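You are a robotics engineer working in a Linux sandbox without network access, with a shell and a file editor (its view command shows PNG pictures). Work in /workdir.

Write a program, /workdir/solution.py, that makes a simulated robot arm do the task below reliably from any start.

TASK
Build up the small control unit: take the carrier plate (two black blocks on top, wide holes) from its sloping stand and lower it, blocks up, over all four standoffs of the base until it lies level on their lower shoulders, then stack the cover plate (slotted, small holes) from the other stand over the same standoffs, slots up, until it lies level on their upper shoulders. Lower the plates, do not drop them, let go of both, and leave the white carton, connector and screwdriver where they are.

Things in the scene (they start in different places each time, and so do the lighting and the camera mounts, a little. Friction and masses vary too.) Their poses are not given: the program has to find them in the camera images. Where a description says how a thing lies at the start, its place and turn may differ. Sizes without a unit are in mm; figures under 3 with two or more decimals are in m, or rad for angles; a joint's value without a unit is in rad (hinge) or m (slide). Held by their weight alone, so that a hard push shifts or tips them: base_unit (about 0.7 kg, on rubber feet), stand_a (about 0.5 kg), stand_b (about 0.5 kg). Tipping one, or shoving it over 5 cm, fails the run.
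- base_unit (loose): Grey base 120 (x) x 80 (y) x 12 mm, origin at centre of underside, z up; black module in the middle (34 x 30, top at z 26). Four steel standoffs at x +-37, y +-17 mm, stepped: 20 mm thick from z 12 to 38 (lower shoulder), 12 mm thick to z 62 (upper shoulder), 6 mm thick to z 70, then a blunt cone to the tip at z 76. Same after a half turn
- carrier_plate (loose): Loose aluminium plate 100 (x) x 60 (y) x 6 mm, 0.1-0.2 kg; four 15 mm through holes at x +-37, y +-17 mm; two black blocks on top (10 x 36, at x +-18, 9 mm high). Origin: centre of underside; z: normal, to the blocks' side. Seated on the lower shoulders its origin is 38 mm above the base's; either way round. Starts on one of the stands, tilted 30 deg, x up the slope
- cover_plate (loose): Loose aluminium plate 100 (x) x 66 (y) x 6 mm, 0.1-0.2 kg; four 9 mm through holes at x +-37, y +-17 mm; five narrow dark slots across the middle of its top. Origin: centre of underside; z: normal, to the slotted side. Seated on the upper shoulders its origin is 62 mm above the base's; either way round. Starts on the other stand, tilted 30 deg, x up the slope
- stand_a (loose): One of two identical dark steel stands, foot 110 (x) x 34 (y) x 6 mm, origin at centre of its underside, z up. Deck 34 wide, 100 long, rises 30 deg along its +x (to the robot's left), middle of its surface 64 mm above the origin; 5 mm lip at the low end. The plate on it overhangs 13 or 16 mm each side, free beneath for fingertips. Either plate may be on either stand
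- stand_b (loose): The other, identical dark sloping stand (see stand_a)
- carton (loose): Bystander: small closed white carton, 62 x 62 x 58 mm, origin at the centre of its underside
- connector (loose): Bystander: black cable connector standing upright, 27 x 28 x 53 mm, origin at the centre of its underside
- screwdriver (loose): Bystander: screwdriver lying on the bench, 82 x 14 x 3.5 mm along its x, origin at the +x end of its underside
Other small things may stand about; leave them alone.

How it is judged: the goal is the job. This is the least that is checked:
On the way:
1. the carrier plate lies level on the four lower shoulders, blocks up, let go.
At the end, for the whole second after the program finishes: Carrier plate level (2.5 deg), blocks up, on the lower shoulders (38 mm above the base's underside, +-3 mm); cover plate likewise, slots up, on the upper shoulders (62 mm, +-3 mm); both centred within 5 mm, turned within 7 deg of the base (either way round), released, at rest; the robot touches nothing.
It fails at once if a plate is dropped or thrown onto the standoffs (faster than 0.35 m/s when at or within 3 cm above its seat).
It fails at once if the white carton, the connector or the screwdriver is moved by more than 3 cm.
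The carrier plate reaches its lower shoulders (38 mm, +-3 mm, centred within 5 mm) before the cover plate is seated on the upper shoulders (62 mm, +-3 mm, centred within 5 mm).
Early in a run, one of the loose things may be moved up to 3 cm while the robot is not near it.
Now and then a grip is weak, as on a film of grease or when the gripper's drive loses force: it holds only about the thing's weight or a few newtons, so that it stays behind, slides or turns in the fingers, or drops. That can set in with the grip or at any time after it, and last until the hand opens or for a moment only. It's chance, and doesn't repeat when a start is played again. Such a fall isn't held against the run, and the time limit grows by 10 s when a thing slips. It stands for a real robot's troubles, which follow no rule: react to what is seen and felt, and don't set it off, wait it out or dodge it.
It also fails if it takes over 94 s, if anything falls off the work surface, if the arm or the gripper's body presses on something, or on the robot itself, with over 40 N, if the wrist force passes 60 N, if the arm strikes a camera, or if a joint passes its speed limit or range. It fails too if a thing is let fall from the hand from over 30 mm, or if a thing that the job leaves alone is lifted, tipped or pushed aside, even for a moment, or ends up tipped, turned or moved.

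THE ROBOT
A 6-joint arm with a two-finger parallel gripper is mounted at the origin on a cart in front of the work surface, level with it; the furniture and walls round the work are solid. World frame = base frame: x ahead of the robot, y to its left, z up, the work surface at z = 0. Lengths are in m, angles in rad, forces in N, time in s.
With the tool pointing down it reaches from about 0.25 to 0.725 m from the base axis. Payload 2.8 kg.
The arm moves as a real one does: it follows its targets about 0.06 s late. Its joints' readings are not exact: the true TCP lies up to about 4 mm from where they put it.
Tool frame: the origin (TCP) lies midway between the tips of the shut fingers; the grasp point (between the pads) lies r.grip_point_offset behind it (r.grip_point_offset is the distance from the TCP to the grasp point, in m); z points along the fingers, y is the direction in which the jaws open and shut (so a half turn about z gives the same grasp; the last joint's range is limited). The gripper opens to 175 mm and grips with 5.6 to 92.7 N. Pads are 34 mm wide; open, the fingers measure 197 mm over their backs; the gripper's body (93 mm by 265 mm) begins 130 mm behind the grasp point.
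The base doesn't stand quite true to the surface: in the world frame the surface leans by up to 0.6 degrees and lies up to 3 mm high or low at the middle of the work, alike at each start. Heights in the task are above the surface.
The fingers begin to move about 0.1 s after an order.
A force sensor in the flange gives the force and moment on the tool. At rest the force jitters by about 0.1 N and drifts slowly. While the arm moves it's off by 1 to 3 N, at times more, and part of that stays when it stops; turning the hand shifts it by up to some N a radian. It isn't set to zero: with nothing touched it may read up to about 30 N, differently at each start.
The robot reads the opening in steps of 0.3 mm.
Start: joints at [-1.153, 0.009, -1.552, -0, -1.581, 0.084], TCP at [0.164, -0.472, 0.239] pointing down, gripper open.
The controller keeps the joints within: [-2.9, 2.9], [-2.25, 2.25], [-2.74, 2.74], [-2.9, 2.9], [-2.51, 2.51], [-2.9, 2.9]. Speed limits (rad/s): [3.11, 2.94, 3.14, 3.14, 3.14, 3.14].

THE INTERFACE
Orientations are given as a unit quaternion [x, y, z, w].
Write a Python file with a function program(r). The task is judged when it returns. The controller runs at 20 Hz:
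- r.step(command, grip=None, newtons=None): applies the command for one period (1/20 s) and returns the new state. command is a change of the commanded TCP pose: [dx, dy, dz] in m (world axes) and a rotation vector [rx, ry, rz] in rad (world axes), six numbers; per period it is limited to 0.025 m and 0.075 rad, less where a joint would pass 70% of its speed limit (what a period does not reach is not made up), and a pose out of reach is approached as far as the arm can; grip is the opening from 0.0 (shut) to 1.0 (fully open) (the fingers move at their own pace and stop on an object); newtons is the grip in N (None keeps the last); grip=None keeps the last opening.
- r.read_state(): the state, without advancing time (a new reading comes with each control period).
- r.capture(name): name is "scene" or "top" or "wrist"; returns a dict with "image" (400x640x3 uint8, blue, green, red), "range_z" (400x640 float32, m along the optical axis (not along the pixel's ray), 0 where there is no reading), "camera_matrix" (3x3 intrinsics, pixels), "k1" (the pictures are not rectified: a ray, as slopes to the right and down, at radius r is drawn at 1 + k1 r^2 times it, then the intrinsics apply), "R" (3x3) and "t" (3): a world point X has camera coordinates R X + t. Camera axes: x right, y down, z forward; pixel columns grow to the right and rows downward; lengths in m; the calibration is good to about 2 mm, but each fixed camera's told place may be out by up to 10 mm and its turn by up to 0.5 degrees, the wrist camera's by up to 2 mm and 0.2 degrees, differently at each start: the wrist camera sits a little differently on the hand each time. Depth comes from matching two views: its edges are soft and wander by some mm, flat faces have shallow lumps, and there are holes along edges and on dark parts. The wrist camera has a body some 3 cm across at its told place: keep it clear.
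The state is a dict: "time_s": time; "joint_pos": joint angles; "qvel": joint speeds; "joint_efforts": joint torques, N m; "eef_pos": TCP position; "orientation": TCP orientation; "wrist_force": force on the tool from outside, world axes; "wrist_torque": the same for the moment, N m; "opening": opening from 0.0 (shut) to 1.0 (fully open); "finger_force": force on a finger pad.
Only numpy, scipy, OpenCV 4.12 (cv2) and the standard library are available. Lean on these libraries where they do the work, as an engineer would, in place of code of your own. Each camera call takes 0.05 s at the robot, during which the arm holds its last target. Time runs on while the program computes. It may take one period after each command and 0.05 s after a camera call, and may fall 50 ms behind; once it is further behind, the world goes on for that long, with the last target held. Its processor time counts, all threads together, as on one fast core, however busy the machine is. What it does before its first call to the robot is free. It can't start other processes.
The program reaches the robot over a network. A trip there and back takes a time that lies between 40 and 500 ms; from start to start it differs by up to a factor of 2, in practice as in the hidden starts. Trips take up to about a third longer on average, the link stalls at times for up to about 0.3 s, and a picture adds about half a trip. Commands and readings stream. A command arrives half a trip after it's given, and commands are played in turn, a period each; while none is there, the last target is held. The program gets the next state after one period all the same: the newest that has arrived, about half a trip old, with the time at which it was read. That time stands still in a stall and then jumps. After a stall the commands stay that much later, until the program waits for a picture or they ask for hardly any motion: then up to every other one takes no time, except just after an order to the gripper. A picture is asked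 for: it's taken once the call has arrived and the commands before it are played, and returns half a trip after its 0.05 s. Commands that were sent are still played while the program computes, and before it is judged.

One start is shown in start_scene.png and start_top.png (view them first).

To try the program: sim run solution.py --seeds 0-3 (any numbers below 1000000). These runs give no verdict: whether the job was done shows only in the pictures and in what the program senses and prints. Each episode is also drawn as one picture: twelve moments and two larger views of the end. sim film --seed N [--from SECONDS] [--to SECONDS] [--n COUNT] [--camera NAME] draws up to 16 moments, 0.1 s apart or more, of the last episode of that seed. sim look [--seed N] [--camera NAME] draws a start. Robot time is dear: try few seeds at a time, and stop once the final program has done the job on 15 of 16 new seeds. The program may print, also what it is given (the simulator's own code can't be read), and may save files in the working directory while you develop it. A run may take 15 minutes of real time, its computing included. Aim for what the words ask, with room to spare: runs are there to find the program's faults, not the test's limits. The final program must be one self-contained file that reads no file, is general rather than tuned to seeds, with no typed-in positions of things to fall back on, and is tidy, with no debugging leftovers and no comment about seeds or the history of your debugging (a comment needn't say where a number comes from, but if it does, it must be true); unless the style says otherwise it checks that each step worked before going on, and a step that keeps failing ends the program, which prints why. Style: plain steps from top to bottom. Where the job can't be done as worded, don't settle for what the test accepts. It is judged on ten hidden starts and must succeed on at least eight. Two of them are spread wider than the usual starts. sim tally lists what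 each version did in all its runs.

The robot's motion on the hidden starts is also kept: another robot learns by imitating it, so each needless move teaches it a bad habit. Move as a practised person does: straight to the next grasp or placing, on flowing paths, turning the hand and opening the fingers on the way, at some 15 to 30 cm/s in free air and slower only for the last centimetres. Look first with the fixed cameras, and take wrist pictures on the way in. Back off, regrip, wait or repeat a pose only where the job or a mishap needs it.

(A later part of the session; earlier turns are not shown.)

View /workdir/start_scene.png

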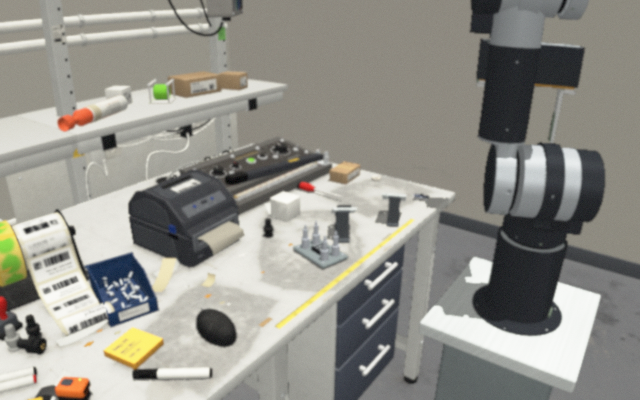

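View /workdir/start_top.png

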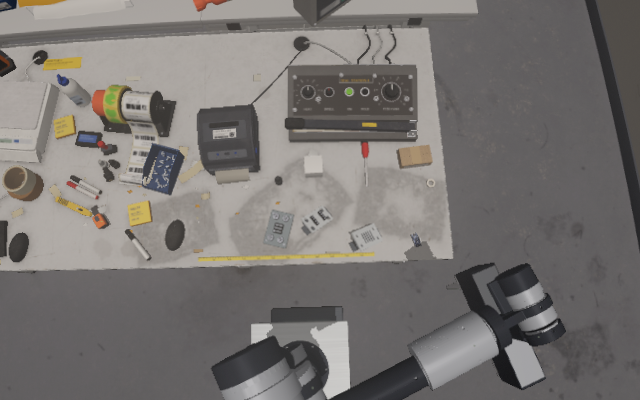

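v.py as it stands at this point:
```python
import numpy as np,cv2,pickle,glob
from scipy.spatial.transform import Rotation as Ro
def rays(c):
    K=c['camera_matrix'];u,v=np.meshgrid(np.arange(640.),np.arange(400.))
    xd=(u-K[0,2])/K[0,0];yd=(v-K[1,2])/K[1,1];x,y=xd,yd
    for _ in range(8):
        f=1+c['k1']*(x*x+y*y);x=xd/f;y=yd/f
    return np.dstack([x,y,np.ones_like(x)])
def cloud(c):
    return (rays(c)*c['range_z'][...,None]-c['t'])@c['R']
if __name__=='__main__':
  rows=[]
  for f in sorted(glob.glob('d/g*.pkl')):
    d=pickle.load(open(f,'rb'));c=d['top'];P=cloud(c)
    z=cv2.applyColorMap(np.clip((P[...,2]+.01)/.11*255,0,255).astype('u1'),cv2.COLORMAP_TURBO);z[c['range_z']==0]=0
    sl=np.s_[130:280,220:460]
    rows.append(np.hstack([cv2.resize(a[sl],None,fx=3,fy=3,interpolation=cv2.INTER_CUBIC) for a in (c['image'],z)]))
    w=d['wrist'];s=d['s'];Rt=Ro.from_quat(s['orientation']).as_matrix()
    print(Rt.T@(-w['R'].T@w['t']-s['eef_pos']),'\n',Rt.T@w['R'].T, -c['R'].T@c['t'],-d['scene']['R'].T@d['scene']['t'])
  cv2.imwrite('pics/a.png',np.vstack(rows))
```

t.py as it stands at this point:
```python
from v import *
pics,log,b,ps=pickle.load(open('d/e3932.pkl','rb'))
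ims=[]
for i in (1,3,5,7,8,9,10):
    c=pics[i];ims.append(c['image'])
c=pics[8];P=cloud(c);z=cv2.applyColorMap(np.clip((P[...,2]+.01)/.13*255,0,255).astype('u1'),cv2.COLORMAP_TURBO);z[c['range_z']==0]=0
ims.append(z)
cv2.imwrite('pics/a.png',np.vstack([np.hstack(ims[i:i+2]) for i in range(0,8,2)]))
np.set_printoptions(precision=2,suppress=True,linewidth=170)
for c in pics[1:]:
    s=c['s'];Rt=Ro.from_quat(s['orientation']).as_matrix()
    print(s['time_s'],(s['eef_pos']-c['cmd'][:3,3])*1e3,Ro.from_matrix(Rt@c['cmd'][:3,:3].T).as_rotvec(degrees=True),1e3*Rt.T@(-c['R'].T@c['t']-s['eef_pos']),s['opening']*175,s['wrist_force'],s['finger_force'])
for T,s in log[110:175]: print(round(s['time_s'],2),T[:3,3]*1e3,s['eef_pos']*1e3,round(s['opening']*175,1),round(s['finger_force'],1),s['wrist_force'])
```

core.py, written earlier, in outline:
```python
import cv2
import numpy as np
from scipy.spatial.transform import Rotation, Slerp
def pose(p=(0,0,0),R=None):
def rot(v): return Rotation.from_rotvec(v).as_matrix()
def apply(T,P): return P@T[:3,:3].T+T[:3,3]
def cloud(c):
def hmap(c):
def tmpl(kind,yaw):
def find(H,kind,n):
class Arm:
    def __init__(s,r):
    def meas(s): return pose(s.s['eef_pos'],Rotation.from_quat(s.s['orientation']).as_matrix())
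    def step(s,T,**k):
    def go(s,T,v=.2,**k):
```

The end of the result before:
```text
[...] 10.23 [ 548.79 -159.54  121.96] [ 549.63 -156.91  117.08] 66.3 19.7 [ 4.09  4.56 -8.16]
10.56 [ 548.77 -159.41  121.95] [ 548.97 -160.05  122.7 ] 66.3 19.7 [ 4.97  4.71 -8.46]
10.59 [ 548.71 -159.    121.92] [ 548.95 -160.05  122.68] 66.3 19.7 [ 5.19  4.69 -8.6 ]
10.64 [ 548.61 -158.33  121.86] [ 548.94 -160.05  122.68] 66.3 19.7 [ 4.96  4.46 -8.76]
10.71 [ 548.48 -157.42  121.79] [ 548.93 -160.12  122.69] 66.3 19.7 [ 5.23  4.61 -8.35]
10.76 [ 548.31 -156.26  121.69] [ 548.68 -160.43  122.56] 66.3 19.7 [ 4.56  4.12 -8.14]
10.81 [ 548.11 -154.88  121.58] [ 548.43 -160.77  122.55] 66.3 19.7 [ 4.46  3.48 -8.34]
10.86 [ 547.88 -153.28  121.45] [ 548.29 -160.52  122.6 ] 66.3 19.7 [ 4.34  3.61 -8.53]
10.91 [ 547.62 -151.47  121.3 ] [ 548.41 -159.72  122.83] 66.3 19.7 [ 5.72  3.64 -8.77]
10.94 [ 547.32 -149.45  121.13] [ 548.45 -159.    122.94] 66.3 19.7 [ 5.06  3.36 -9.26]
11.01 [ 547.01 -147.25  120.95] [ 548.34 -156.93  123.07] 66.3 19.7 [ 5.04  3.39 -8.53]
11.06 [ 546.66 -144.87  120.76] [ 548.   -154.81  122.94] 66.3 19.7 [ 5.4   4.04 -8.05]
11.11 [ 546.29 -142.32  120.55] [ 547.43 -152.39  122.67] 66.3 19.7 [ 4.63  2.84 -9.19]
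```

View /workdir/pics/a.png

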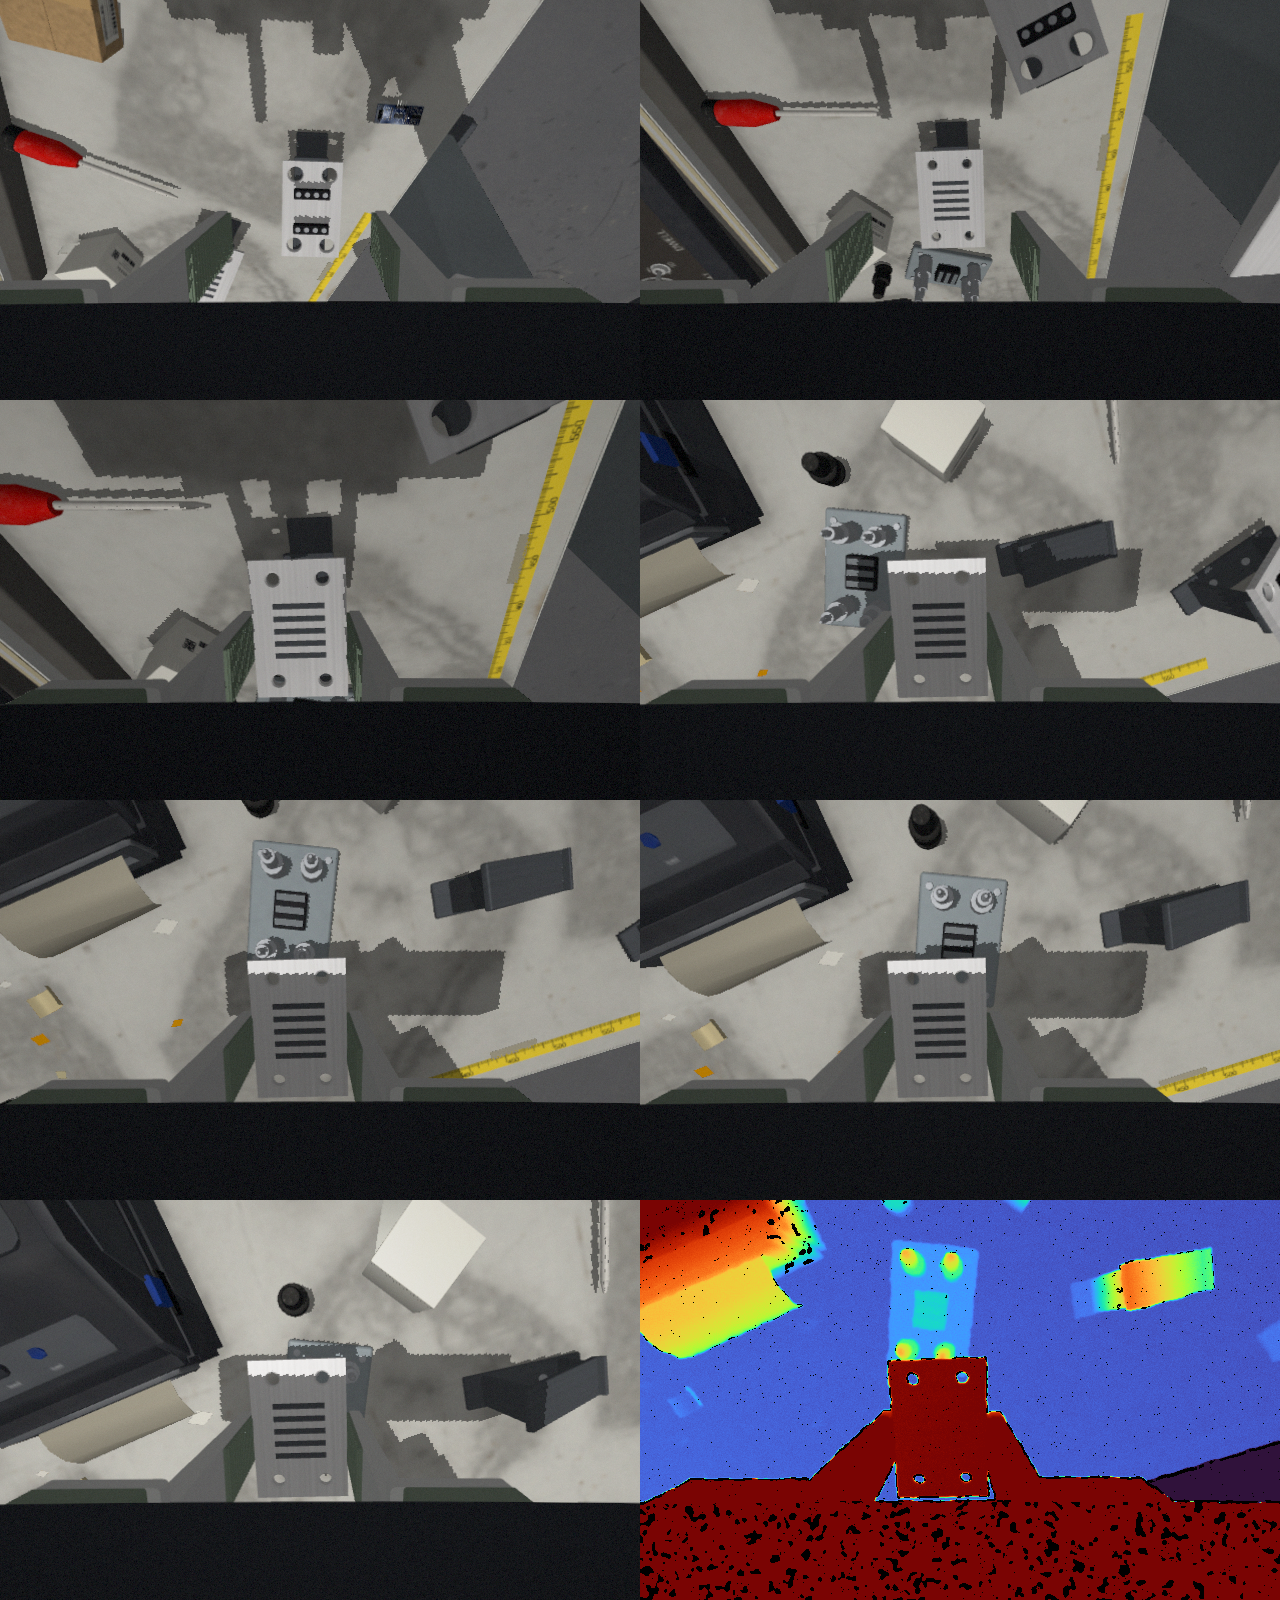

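```bash
cd /workdir; cat > t.py <<'E'
from v import *
pics,log,b,ps=pickle.load(open('d/e3932.pkl','rb'))
pics2=pickle.load(open('d/e3726.pkl','rb'))[0]
def crop(c,u,v,lo=None,w=110,h=150):
    sl=np.s_[v:v+h,u:u+w];P=cloud(c)
    return P,sl
ims=[];ds=[]
for c,u,v,n in((pics[8],240,30,0),(pics[8],243,153,1),(pics[2],257,130,1),(pics2[2],257,130,1)):
    P,sl=crop(c,u,v)
    if n:
        Rt=Ro.from_quat(c['s']['orientation']).as_matrix();h=-(P-c['s']['eef_pos'])@Rt[:,2];m=np.median(h[sl][50:100,35:75]);h=(h-m+.01)/.025
    else:h=(P[...,2]+.005)/.085
    z=cv2.applyColorMap(np.clip(h*255,0,255).astype('u1'),cv2.COLORMAP_TURBO);z[c['range_z']==0]=0
    ims.append(cv2.resize(c['image'][sl],None,fx=4,fy=4,interpolation=cv2.INTER_CUBIC));ds.append(cv2.resize(z[sl],None,fx=4,fy=4,interpolation=0))
cv2.imwrite('pics/a.png',np.vstack([np.hstack(ims),np.hstack(ds)]))
E
python3 t.py
```

View /workdir/pics/a.png

View /workdir/pics/film_6_0.png

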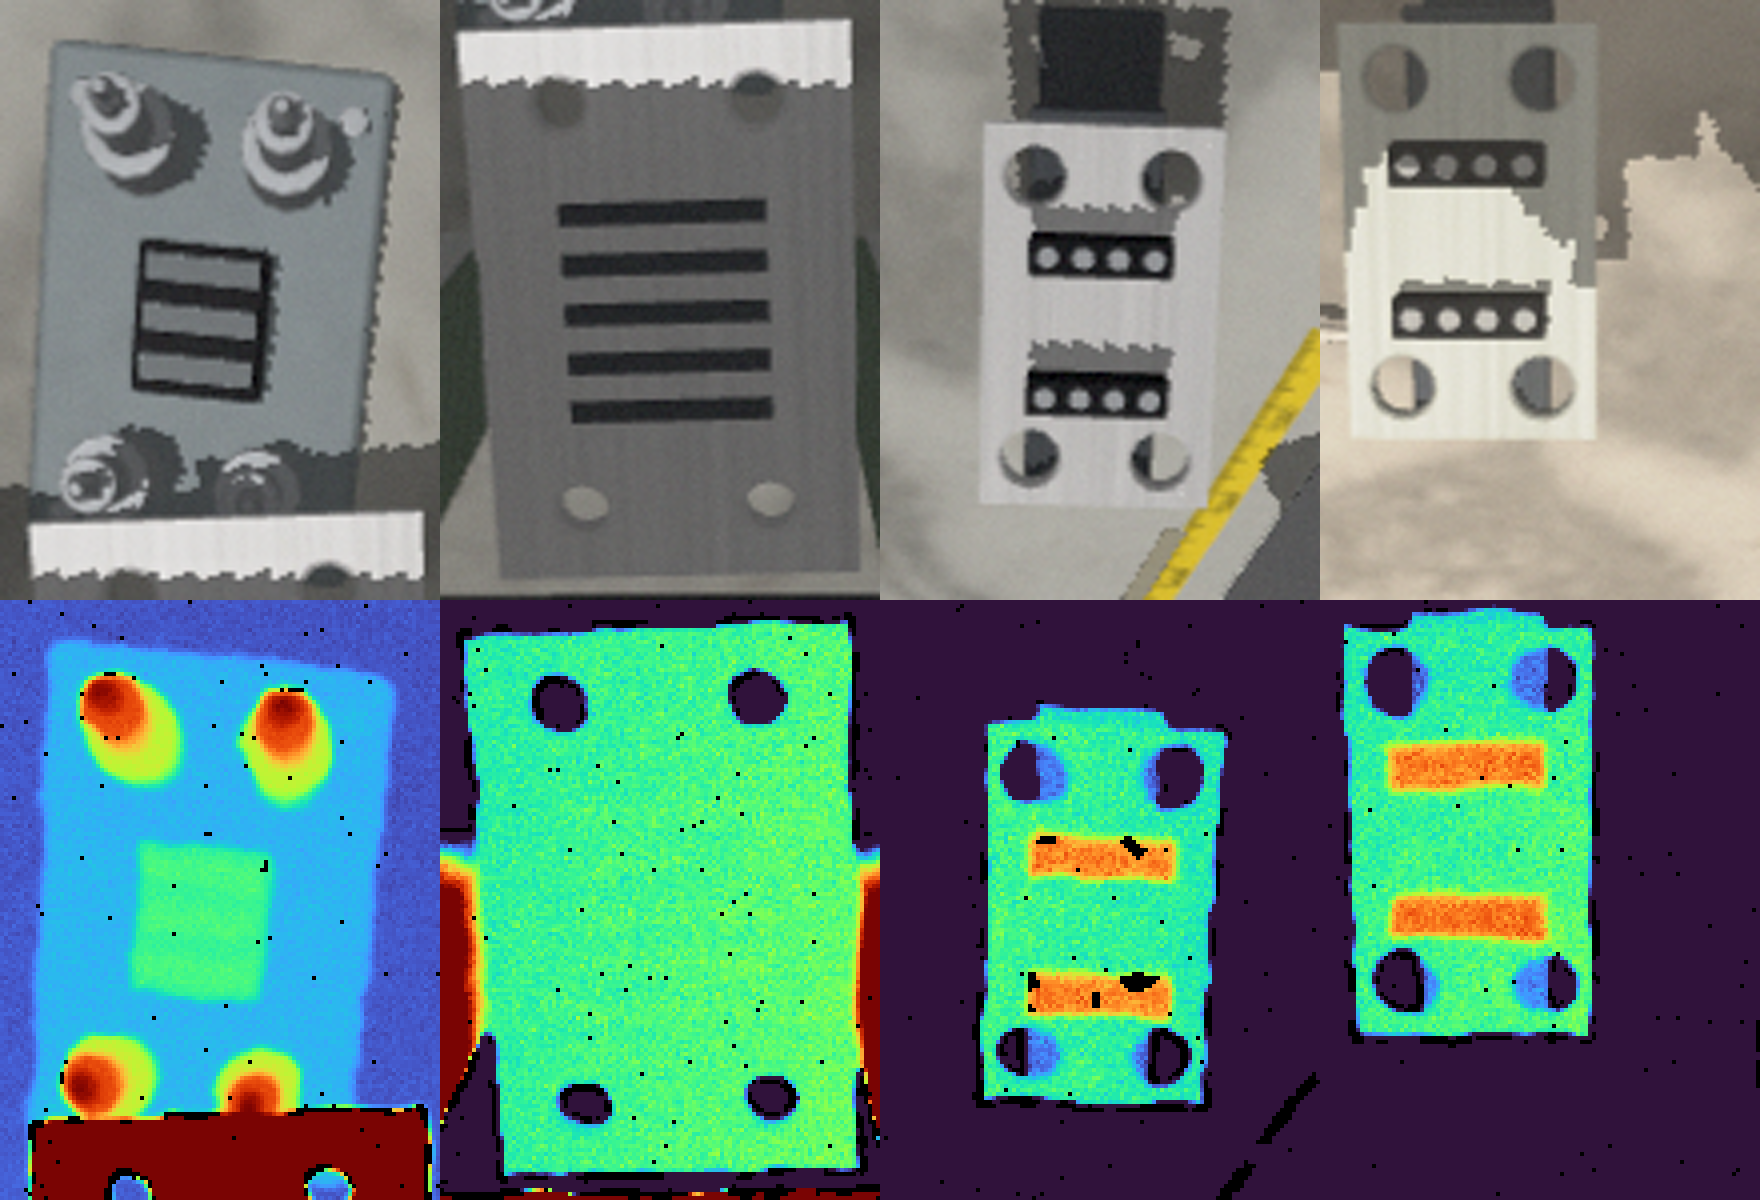

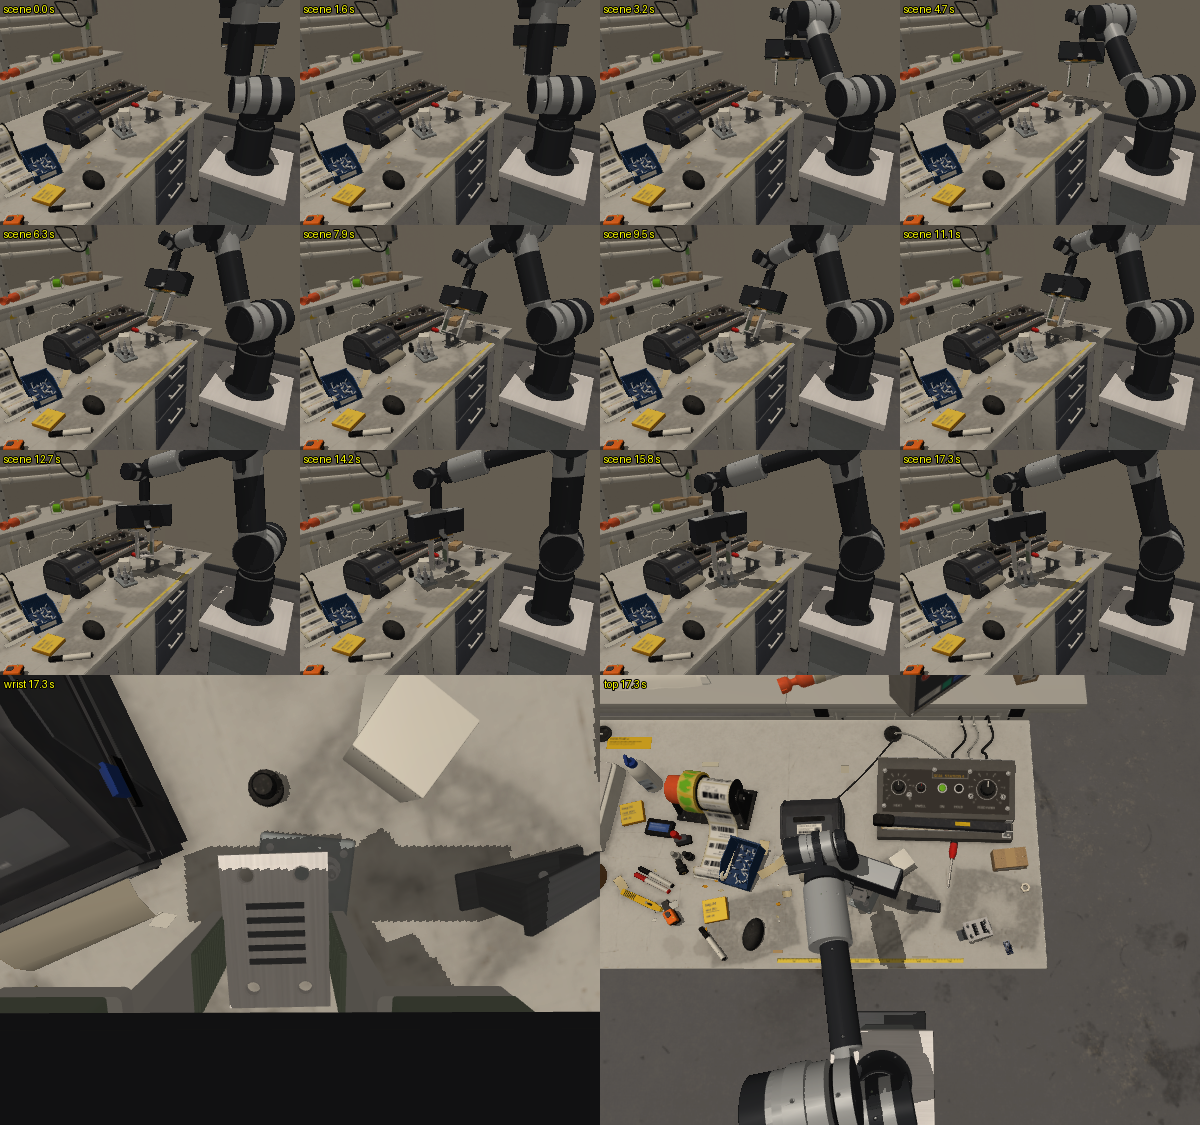

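```bash
cd /workdir; cat > vis.py <<'E'
from core import *
from scipy.optimize import least_squares
from scipy.ndimage import map_coordinates
inv=np.linalg.inv
class Picture:
    def __init__(self, shot):
        self.K, self.k1 = shot["camera_matrix"], shot["k1"]
        self.view = pose(shot["t"], shot["R"])
        self.eye = inv(self.view)[:3, 3]
        self.colour = shot["image"].astype(np.float32)
        self.depth = shot["range_z"]
        v, u = np.mgrid[:400, :640].astype(np.float32)
        x, y = (u - float(self.K[0, 2])) / float(self.K[0, 0]), (v - float(self.K[1, 2])) / float(self.K[1, 1])
        r2, f = x * x + y * y, 1.0
        for _ in range(4):
            f = 1 + float(self.k1) * r2 / (f * f)
        self.points = cv2.transform(cv2.merge([x / f * self.depth, y / f * self.depth, self.depth]), inv(self.view)[:3])
    def project(self, P):
        C = apply(self.view, P)
        xy = C[..., :2] / C[..., 2:]
        xy = xy * (1 + self.k1 * (xy * xy).sum(-1, keepdims=True))
        return xy * np.diag(self.K)[:2] + self.K[:2, 2], C[..., 2]
def sample(im,uv,mode=cv2.INTER_LINEAR):
    return cv2.remap(im,uv.reshape(len(uv),-1,2).astype('f4'),None,mode).reshape(uv.shape[:-1]+im.shape[2:])
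def box(cx,a,b,z,wall,dark=0,trim=.0015):
    rows=[]
    for s in(-1,1):
        rows+=[[cx+s*a,y,z,s,0,wall,dark] for y in np.linspace(trim-b,b-trim,max(int(b/.001),1)) if b>trim+.001]
        rows+=[[cx+x,s*b,z,0,s,wall,dark] for x in np.linspace(trim-a,a-trim,max(int(a/.001),1)) if a>trim+.001]
    return rows
def rings(r,z,wall,sign):
    an=np.linspace(0,2*np.pi,int(r/.0003),endpoint=False)
    return [[x+r*c,y+r*s,z,sign*c,sign*s,wall,0] for x,y in HOLES for c,s in zip(np.cos(an),np.sin(an))]
def face(a,b,z,keep):
    g=np.mgrid[-a:a+1e-6:.003,-b:b+1e-6:.003].reshape(2,-1).T
    g=g[keep(abs(g[:,0]),abs(g[:,1]),np.hypot(abs(g[:,0])-.037,abs(g[:,1])-.017))]
    return np.c_[g,np.full(len(g),z)]
M={'carrier':(np.array(box(0,.05,.03,.006,.006)+rings(.0075,.006,.006,-1)+box(-.018,.005,.018,.015,.009,1)+box(.018,.005,.018,.015,.009,1)),
      face(.045,.024,.006,lambda x,y,r:(r>.012)&((abs(x-.018)>.012)|(y>.023)))),
   'cover':(np.array(box(0,.05,.033,.006,.006)+rings(.0045,.006,.006,-1)+sum((box(x,.002,.018,.006,0,1) for x in np.arange(-2,3)*.009),[])),
      face(.045,.027,.006,lambda x,y,r:r>.009)),
   'base':(np.array(box(0,.06,.04,.012,.012,0,.006)+box(0,.017,.015,.026,.014,1)+rings(.01,.038,.026,1)+rings(.006,.062,.024,1)),
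      face(.054,.033,.012,lambda x,y,r:(r>.016)&((x>.023)|(y>.021))))}
def visible_edges(pic,E,T):
    top,n=E[:,:3],np.c_[E[:,3:5],np.zeros(len(E))];foot=top-np.outer(E[:,5],[0,0,1]);dark=E[:,6]>0
    uv,z=pic.project(apply(T,top))
    along=pic.project(apply(T,top+1e-4*np.cross(n,[0,0,1])))[0]-uv
    N=along[:,::-1]*[1,-1]/np.linalg.norm(along,axis=1,keepdims=True)
    facing=((apply(inv(T),pic.eye)-top)*n).sum(1)>0
    width=facing*abs(((pic.project(apply(T,foot))[0]-uv)*N).sum(1))
    thin=~dark&(width<2.5)
    share=np.where(dark,1.,.5*thin)*facing
    P=top+(foot-top)*share[:,None]
    w=np.where(thin,1/(1+(width/.8)**2),1.)
    uv,z=pic.project(apply(T,P));d=sample(pic.depth,uv,cv2.INTER_NEAREST)
    ok=((d==0)|(d>z-.009))&(uv>6).all(1)&(uv<[633,393]).all(1)
    return P[ok],N[ok],w[ok]
def delta(x): return pose(x[:3],rot(x[3:6]))
def fit(pic,kind,T,free_scale=False,dbg=None):
    E,F=M[kind];s=0
    off=np.arange(-14,14.1,.5)
    for it in range(4):
        P,N,w=visible_edges(pic,E,T)
        uv,_=pic.project(apply(T,P))
        prof=sample(pic.colour,uv[:,None]+off[:,None]*N[:,None])
        G=np.linalg.norm(prof[:,2:]-prof[:,:-2],axis=2);lev=prof[:,1:-1].mean(2)+20;o=off[1:-1]
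        if it==0:
            S=G/lev;S=S/(S+.15)
            J=np.array([((pic.project(apply(T@delta(d*1e-4),P))[0]-uv)*N).sum(1)/1e-4 for d in np.eye(6)[[0,1,5]]])
            g=np.mgrid[-7:8,-7:8,-5:6].reshape(3,-1).T*[.0006,.0006,.014]
            k=np.clip(np.rint((g@J-o[0])*2).astype(int),0,len(o)-1)
            b=g[(S[np.arange(len(P)),k]@w).argmax()]
            T=T@delta([b[0],b[1],0,0,0,b[2]]);continue
        peak=np.zeros_like(G,bool);peak[:,1:-1]=(G[:,1:-1]>=G[:,:-2])&(G[:,1:-1]>G[:,2:])
        val=peak*G*np.exp(-.5*(o/(1.5 if it==1 else 1.))**2)*(abs(o)<2.6)
        k=np.clip(val.argmax(1),1,len(o)-2);i=np.arange(len(P));a,b,c=G[i,k-1],G[i,k],G[i,k+1]
        e=o[k]+.25*(a-c)/np.minimum(a-2*b+c,-1e-6)
        ok=(val.max(1)>0)&(b>5)
        W=(w*b/(b+10))[ok];Q=(uv+e[:,None]*N)[ok];Pk,Nk=P[ok],N[ok]
        fu,fz=pic.project(apply(T,F));D=sample(pic.points,fu,cv2.INTER_NEAREST).astype(float);good=abs(sample(pic.depth,fu,cv2.INTER_NEAREST)-fz)<.006;D=D[good]
        def res(x):
            U=T@delta(x);sc=x[6] if free_scale else 0
            return np.r_[W*((pic.project(apply(U,Pk))[0]-Q)*Nk).sum(1)/.3,(apply(inv(U),D+(D-pic.eye)*sc)[:,2]-F[0,2])/.001]
        sol=least_squares(res,np.r_[np.zeros(6),s][:6+free_scale],loss='cauchy',x_scale=[1e-3]*3+[.02]*3+[.005]*free_scale,max_nfev=8)
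        T=T@delta(sol.x);s=sol.x[-1]*free_scale
    r=((pic.project(apply(T,Pk))[0]-Q)*Nk).sum(1)
    if dbg is not None: dbg.append((Pk,Q,r))
    return T,s,(w[ok]*(abs(r)<.6)).sum()/w.sum(),len(P),len(D)
def plane(P):
    c=P.mean(0);n=np.linalg.eigh(np.cov(P.T))[1][:,0];return c,n*np.sign(n[2])
def plate_at(pic,seed):
    uv,_=pic.project(seed);u,v=(uv/2).astype(int);P=pic.points[::2,::2]
    near=np.linalg.norm(P-P[v,u],axis=2)
    m=near<.008
    for rad in(.025,.05,.08):
        c,n=plane(P[m]);m=(abs((P-c)@n)<.002)&(near<rad)
    m=cv2.morphologyEx(m.astype('u1'),cv2.MORPH_OPEN,np.ones((3,3),'u1'))
    _,lab,st,_=cv2.connectedComponentsWithStats(m,connectivity=4);m=lab==1+st[1:,4].argmax()
    c,n=plane(P[m]);R=Rotation.align_vectors([n],[[0,0,1]])[0].as_matrix()
    (x,y),(a,b),an=cv2.minAreaRect(((P[m]-c)@R)[:,:2].astype('f4')*1000)
    if a<b:a,b,an=b,a,an+90
    return pose(c,R)@pose([x/1e3,y/1e3,-.006],rot([0,0,np.radians(an)])),a,b
def draw(pic,kind,T,dbg,Z=5):
    uv=pic.project(apply(T,M[kind][0][:,:3]))[0];c=np.clip(uv.mean(0).astype(int)-[60,80],0,[520,240])
    im=cv2.resize(pic.colour[c[1]:c[1]+160,c[0]:c[0]+120].astype('u1'),None,fx=Z,fy=Z,interpolation=cv2.INTER_CUBIC)
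    Pk,Q,r=dbg[-1]
    for p,e in zip(pic.project(apply(T,Pk))[0],r): cv2.circle(im,tuple(np.rint((p-c+.5)*Z-.5).astype(int)),1,(0,255,0) if abs(e)<.6 else(0,0,255),-1)
    return im
E
cat > t.py <<'E'
from vis import *
import pickle,time
np.set_printoptions(precision=2,suppress=True,linewidth=170)
def show(T): return np.r_[T[:3,3]*1e3,Rotation.from_matrix(T[:3,:3]).as_euler('xyz',degrees=True)]
d=pickle.load(open('d/g0_5025.pkl','rb'));HE=d['wrist'];HE=pose(HE['t'],HE['R'])@pose(d['s']['eef_pos'],Rotation.from_quat(d['s']['orientation']).as_matrix())
ims=[]
for f in('e3932','e3726'):
  pics,log,b,ps=pickle.load(open('d/%s.pkl'%f,'rb'));ps=sorted(ps,key=lambda p:p[1])
  for i in range(1,11):
    t=time.time();pic=Picture(pics[i]);tool=inv(pic.view)@HE
    kind='carrier' if i<3 else 'cover'
    seed=np.r_[ps[i>2][:2],.071] if i<5 else apply(tool,np.array([0,0,-.015]))
    T,a,bb=plate_at(pic,seed)
    if T[:3,0]@tool[:3,0]<0:T=T@delta([0,0,0,0,0,np.pi])
    for fs in(False,True):
      dbg=[];U,*q=fit(pic,kind,T,fs,dbg);print(f,i,kind,np.round([a,bb],1),show(U if i<5 else pose(R=rot([np.pi,0,0]))@inv(tool)@U),np.round(q,4),round(time.time()-t,2))
    if i in(2,8):ims.append(draw(pic,kind,U,dbg))
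  if f=='e3932':
   for i in(7,8,9):
    pic=Picture(pics[i]);T=pose([.589,.074,0],rot([0,0,np.radians(-25)]))
    P=pic.points[(abs(pic.points[...,2])<.008)&(np.linalg.norm(pic.points[...,:2]-T[:2,3],axis=2)<.2)];c,n=plane(P);T[2,3]=c[2]-(T[:2,3]-c[:2])@n[:2];print(T[2,3],np.degrees(n))
    for fs in(False,True):
      dbg=[];U,*q=fit(pic,'base',T,fs,dbg);print(f,i,'base',show(U),np.round(q,4))
    if i<9:ims.append(draw(pic,'base',U,dbg))
cv2.imwrite('pics/a.png',np.vstack([np.hstack(ims[:3]),np.hstack(ims[3:])]))
E
python3 t.py
```

View /workdir/pics/a.png

```text
e3932 1 carrier [80.6 56.3] [ 460.17 -302.75   66.25   -0.24   30.26  -72.25] [ -0.    0.6 348.  116. ] 0.21
e3932 1 carrier [80.6 56.3] [ 459.95 -302.07   65.51   -0.36   30.36  -72.27] [  0.     0.59 346.   117.  ] 0.36
e3932 2 carrier [82.2 56.4] [ 460.27 -303.12   66.12   -0.1    30.29  -72.25] [  0.     0.53 348.   119.  ] 0.13
e3932 2 carrier [82.2 56.4] [ 459.98 -302.1    65.24    0.2    30.39  -72.24] [  0.     0.58 345.   120.  ] 0.24
e3932 3 cover [101.   64.6] [ 546.76 -133.72   68.95   -0.21   29.83  -97.25] [  0.     0.98 406.   469.  ] 0.16
e3932 3 cover [101.   64.6] [ 546.86 -133.28   68.46   -0.21   29.93  -97.25] [  0.     0.97 406.   469.  ] 0.25
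e3932 4 cover [101.7  63.4] [ 546.8  -133.7    68.95    0.06   29.97  -97.27] [ -0.     0.98 406.   466.  ] 0.11
e3932 4 cover [101.7  63.4] [ 546.88 -133.28   68.47    0.08   30.04  -97.26] [  0.     0.98 406.   466.  ] 0.21
e3932 5 cover [102.4  65.5] [ 4.92 -0.52 12.82 -1.53 -0.16  1.96] [  0.     0.88 403.   466.  ] 0.12
e3932 5 cover [102.4  65.5] [ 4.63 -0.5  11.95 -1.41  0.15  1.92] [  0.     0.91 402.   465.  ] 0.21
e3932 6 cover [98.2 65.7] [ 4.91 -0.49 12.75 -1.43 -0.    2.  ] [ -0.     0.87 403.   469.  ] 0.12
e3932 6 cover [98.2 65.7] [ 4.63 -0.46 11.88 -1.34  0.32  2.01] [  0.     0.89 401.   468.  ] 0.22
e3932 7 cover [99.1 65.6] [ 4.85 -0.49 12.72 -1.34  0.02  1.99] [ -0.     0.94 400.   466.  ] 0.11
e3932 7 cover [99.1 65.6] [ 4.68 -0.46 12.23 -1.31  0.2   1.98] [  0.     0.94 400.   466.  ] 0.2
e3932 8 cover [98.5 65.6] [ 4.87 -0.49 12.83 -1.41  0.02  2.01] [ -0.     0.94 402.   465.  ] 0.11
e3932 8 cover [98.5 65.6] [ 4.68 -0.46 12.28 -1.29  0.17  1.99] [  0.     0.96 401.   465.  ] 0.19
e3932 9 cover [99.5 65.8] [ 4.84 -0.49 12.72 -1.21  0.12  1.98] [  0.     0.93 400.   468.  ] 0.11
e3932 9 cover [99.5 65.8] [ 4.68 -0.46 12.22 -1.07  0.27  1.95] [  0.     0.95 399.   467.  ] 0.21
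e3932 10 cover [99.3 65.7] [ 4.86 -0.48 12.72 -1.39 -0.02  2.  ] [  0.     0.94 403.   468.  ] 0.11
e3932 10 cover [99.3 65.7] [ 4.72 -0.46 12.31 -1.25  0.12  1.97] [  0.     0.95 401.   468.  ] 0.2
0.004108831778797997 [ 0.21 -0.27 57.29]
e3932 7 base [583.49  73.69   4.46  -0.83   1.46 -26.3 ] [ -0.     0.26 386.    46.  ]
e3932 7 base [583.48  74.63   2.47  -0.72   1.34 -25.93] [  0.01   0.27 385.    44.  ]
0.003510749126843324 [ 0.21 -0.32 57.29]
e3932 8 base [595.06  76.38   3.18  -0.03  -0.78 -21.3 ] [ -0.     0.24 372.    59.  ]
e3932 8 base [595.76  76.35   0.66   0.18  -1.02 -21.07] [  0.01   0.29 352.    55.  ]
0.003449784292584686 [ 0.2  -0.32 57.29]
e3932 9 base [594.7   75.48   3.25   0.8   -0.73 -25.09] [  0.     0.33 249.    45.  ]
e3932 9 base [595.91  75.4   -3.24  -0.16  -1.19 -25.97] [  0.02   0.39 239.    80.  ]
e3726 1 carrier [84.6 57.3] [ 583.87 -342.2    65.2    -0.11   30.35  -79.98] [ -0.     0.47 351.   120.  ] 0.12
e3726 1 carrier [84.6 57.3] [ 583.87 -342.16   65.13   -0.09   30.35  -79.99] [  0.     0.47 351.   120.  ] 0.21
e3726 2 carrier [83.8 56.7] [ 583.85 -342.29   65.36   -0.2    30.51  -79.97] [  0.     0.48 349.   118.  ] 0.13
e3726 2 carrier [83.8 56.7] [ 583.84 -341.92   64.8    -0.3    30.48  -79.96] [  0.     0.48 346.   118.  ] 0.23
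e3726 3 cover [101.5  63. ] [520.12 -48.89  68.05  -0.09  29.99 -76.09] [  0.     0.92 406.   467.  ] 0.11
e3726 3 cover [101.5  63. ] [520.13 -48.6   67.7   -0.02  30.11 -76.08] [  0.     0.93 406.   467.  ] 0.21
e3726 4 cover [100.7  63.6] [520.06 -48.9   68.07  -0.35  30.08 -76.07] [ -0.     0.92 406.   467.  ] 0.11
e3726 4 cover [100.7  63.6] [520.08 -48.65  67.77  -0.27  30.12 -76.06] [  0.     0.93 406.   467.  ] 0.21
e3726 5 cover [99.6 65.1] [24.03  0.97 28.98 -2.63  0.66  0.03] [  0.     0.88 400.   467.  ] 0.12
e3726 5 cover [99.6 65.1] [24.02  0.98 28.93 -2.62  0.69  0.02] [  0.     0.88 400.   467.  ] 0.23
e3726 6 cover [97.8 64.6] [25.02  1.05 24.7  -1.55  6.4   0.06] [ -0.     0.87 398.   467.  ] 0.12
e3726 6 cover [97.8 64.6] [25.01  1.04 24.67 -1.54  6.42  0.09] [  0.     0.87 398.   467.  ] 0.23
e3726 7 cover [98.  64.7] [25.02  1.14 24.66 -1.56  5.99  0.13] [ -0.     0.84 398.   468.  ] 0.12
e3726 7 cover [98.  64.7] [24.98  1.14 24.46 -1.53  5.95  0.14] [  0.     0.86 396.   468.  ] 0.23
e3726 8 cover [97.9 64.6] [24.98  1.06 24.57 -1.7   6.14  0.12] [  0.     0.84 399.   466.  ] 0.13
e3726 8 cover [97.9 64.6] [24.93  1.07 24.26 -1.58  6.06  0.11] [  0.     0.85 396.   466.  ] 0.24
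e3726 9 cover [97.5 65.1] [25.03  1.08 24.65 -1.53  6.01  0.04] [  0.     0.86 396.   469.  ] 0.12
e3726 9 cover [97.5 65.1] [24.97  1.1  24.36 -1.45  5.94  0.03] [  0.     0.87 397.   469.  ] 0.23
e3726 10 cover [98.  64.7] [24.99  1.08 24.59 -1.46  6.16  0.06] [ -0.     0.86 401.   465.  ] 0.12
e3726 10 cover [98.  64.7] [24.98  1.08 24.53 -1.44  6.16  0.06] [  0.     0.86 401.   465.  ] 0.23
```

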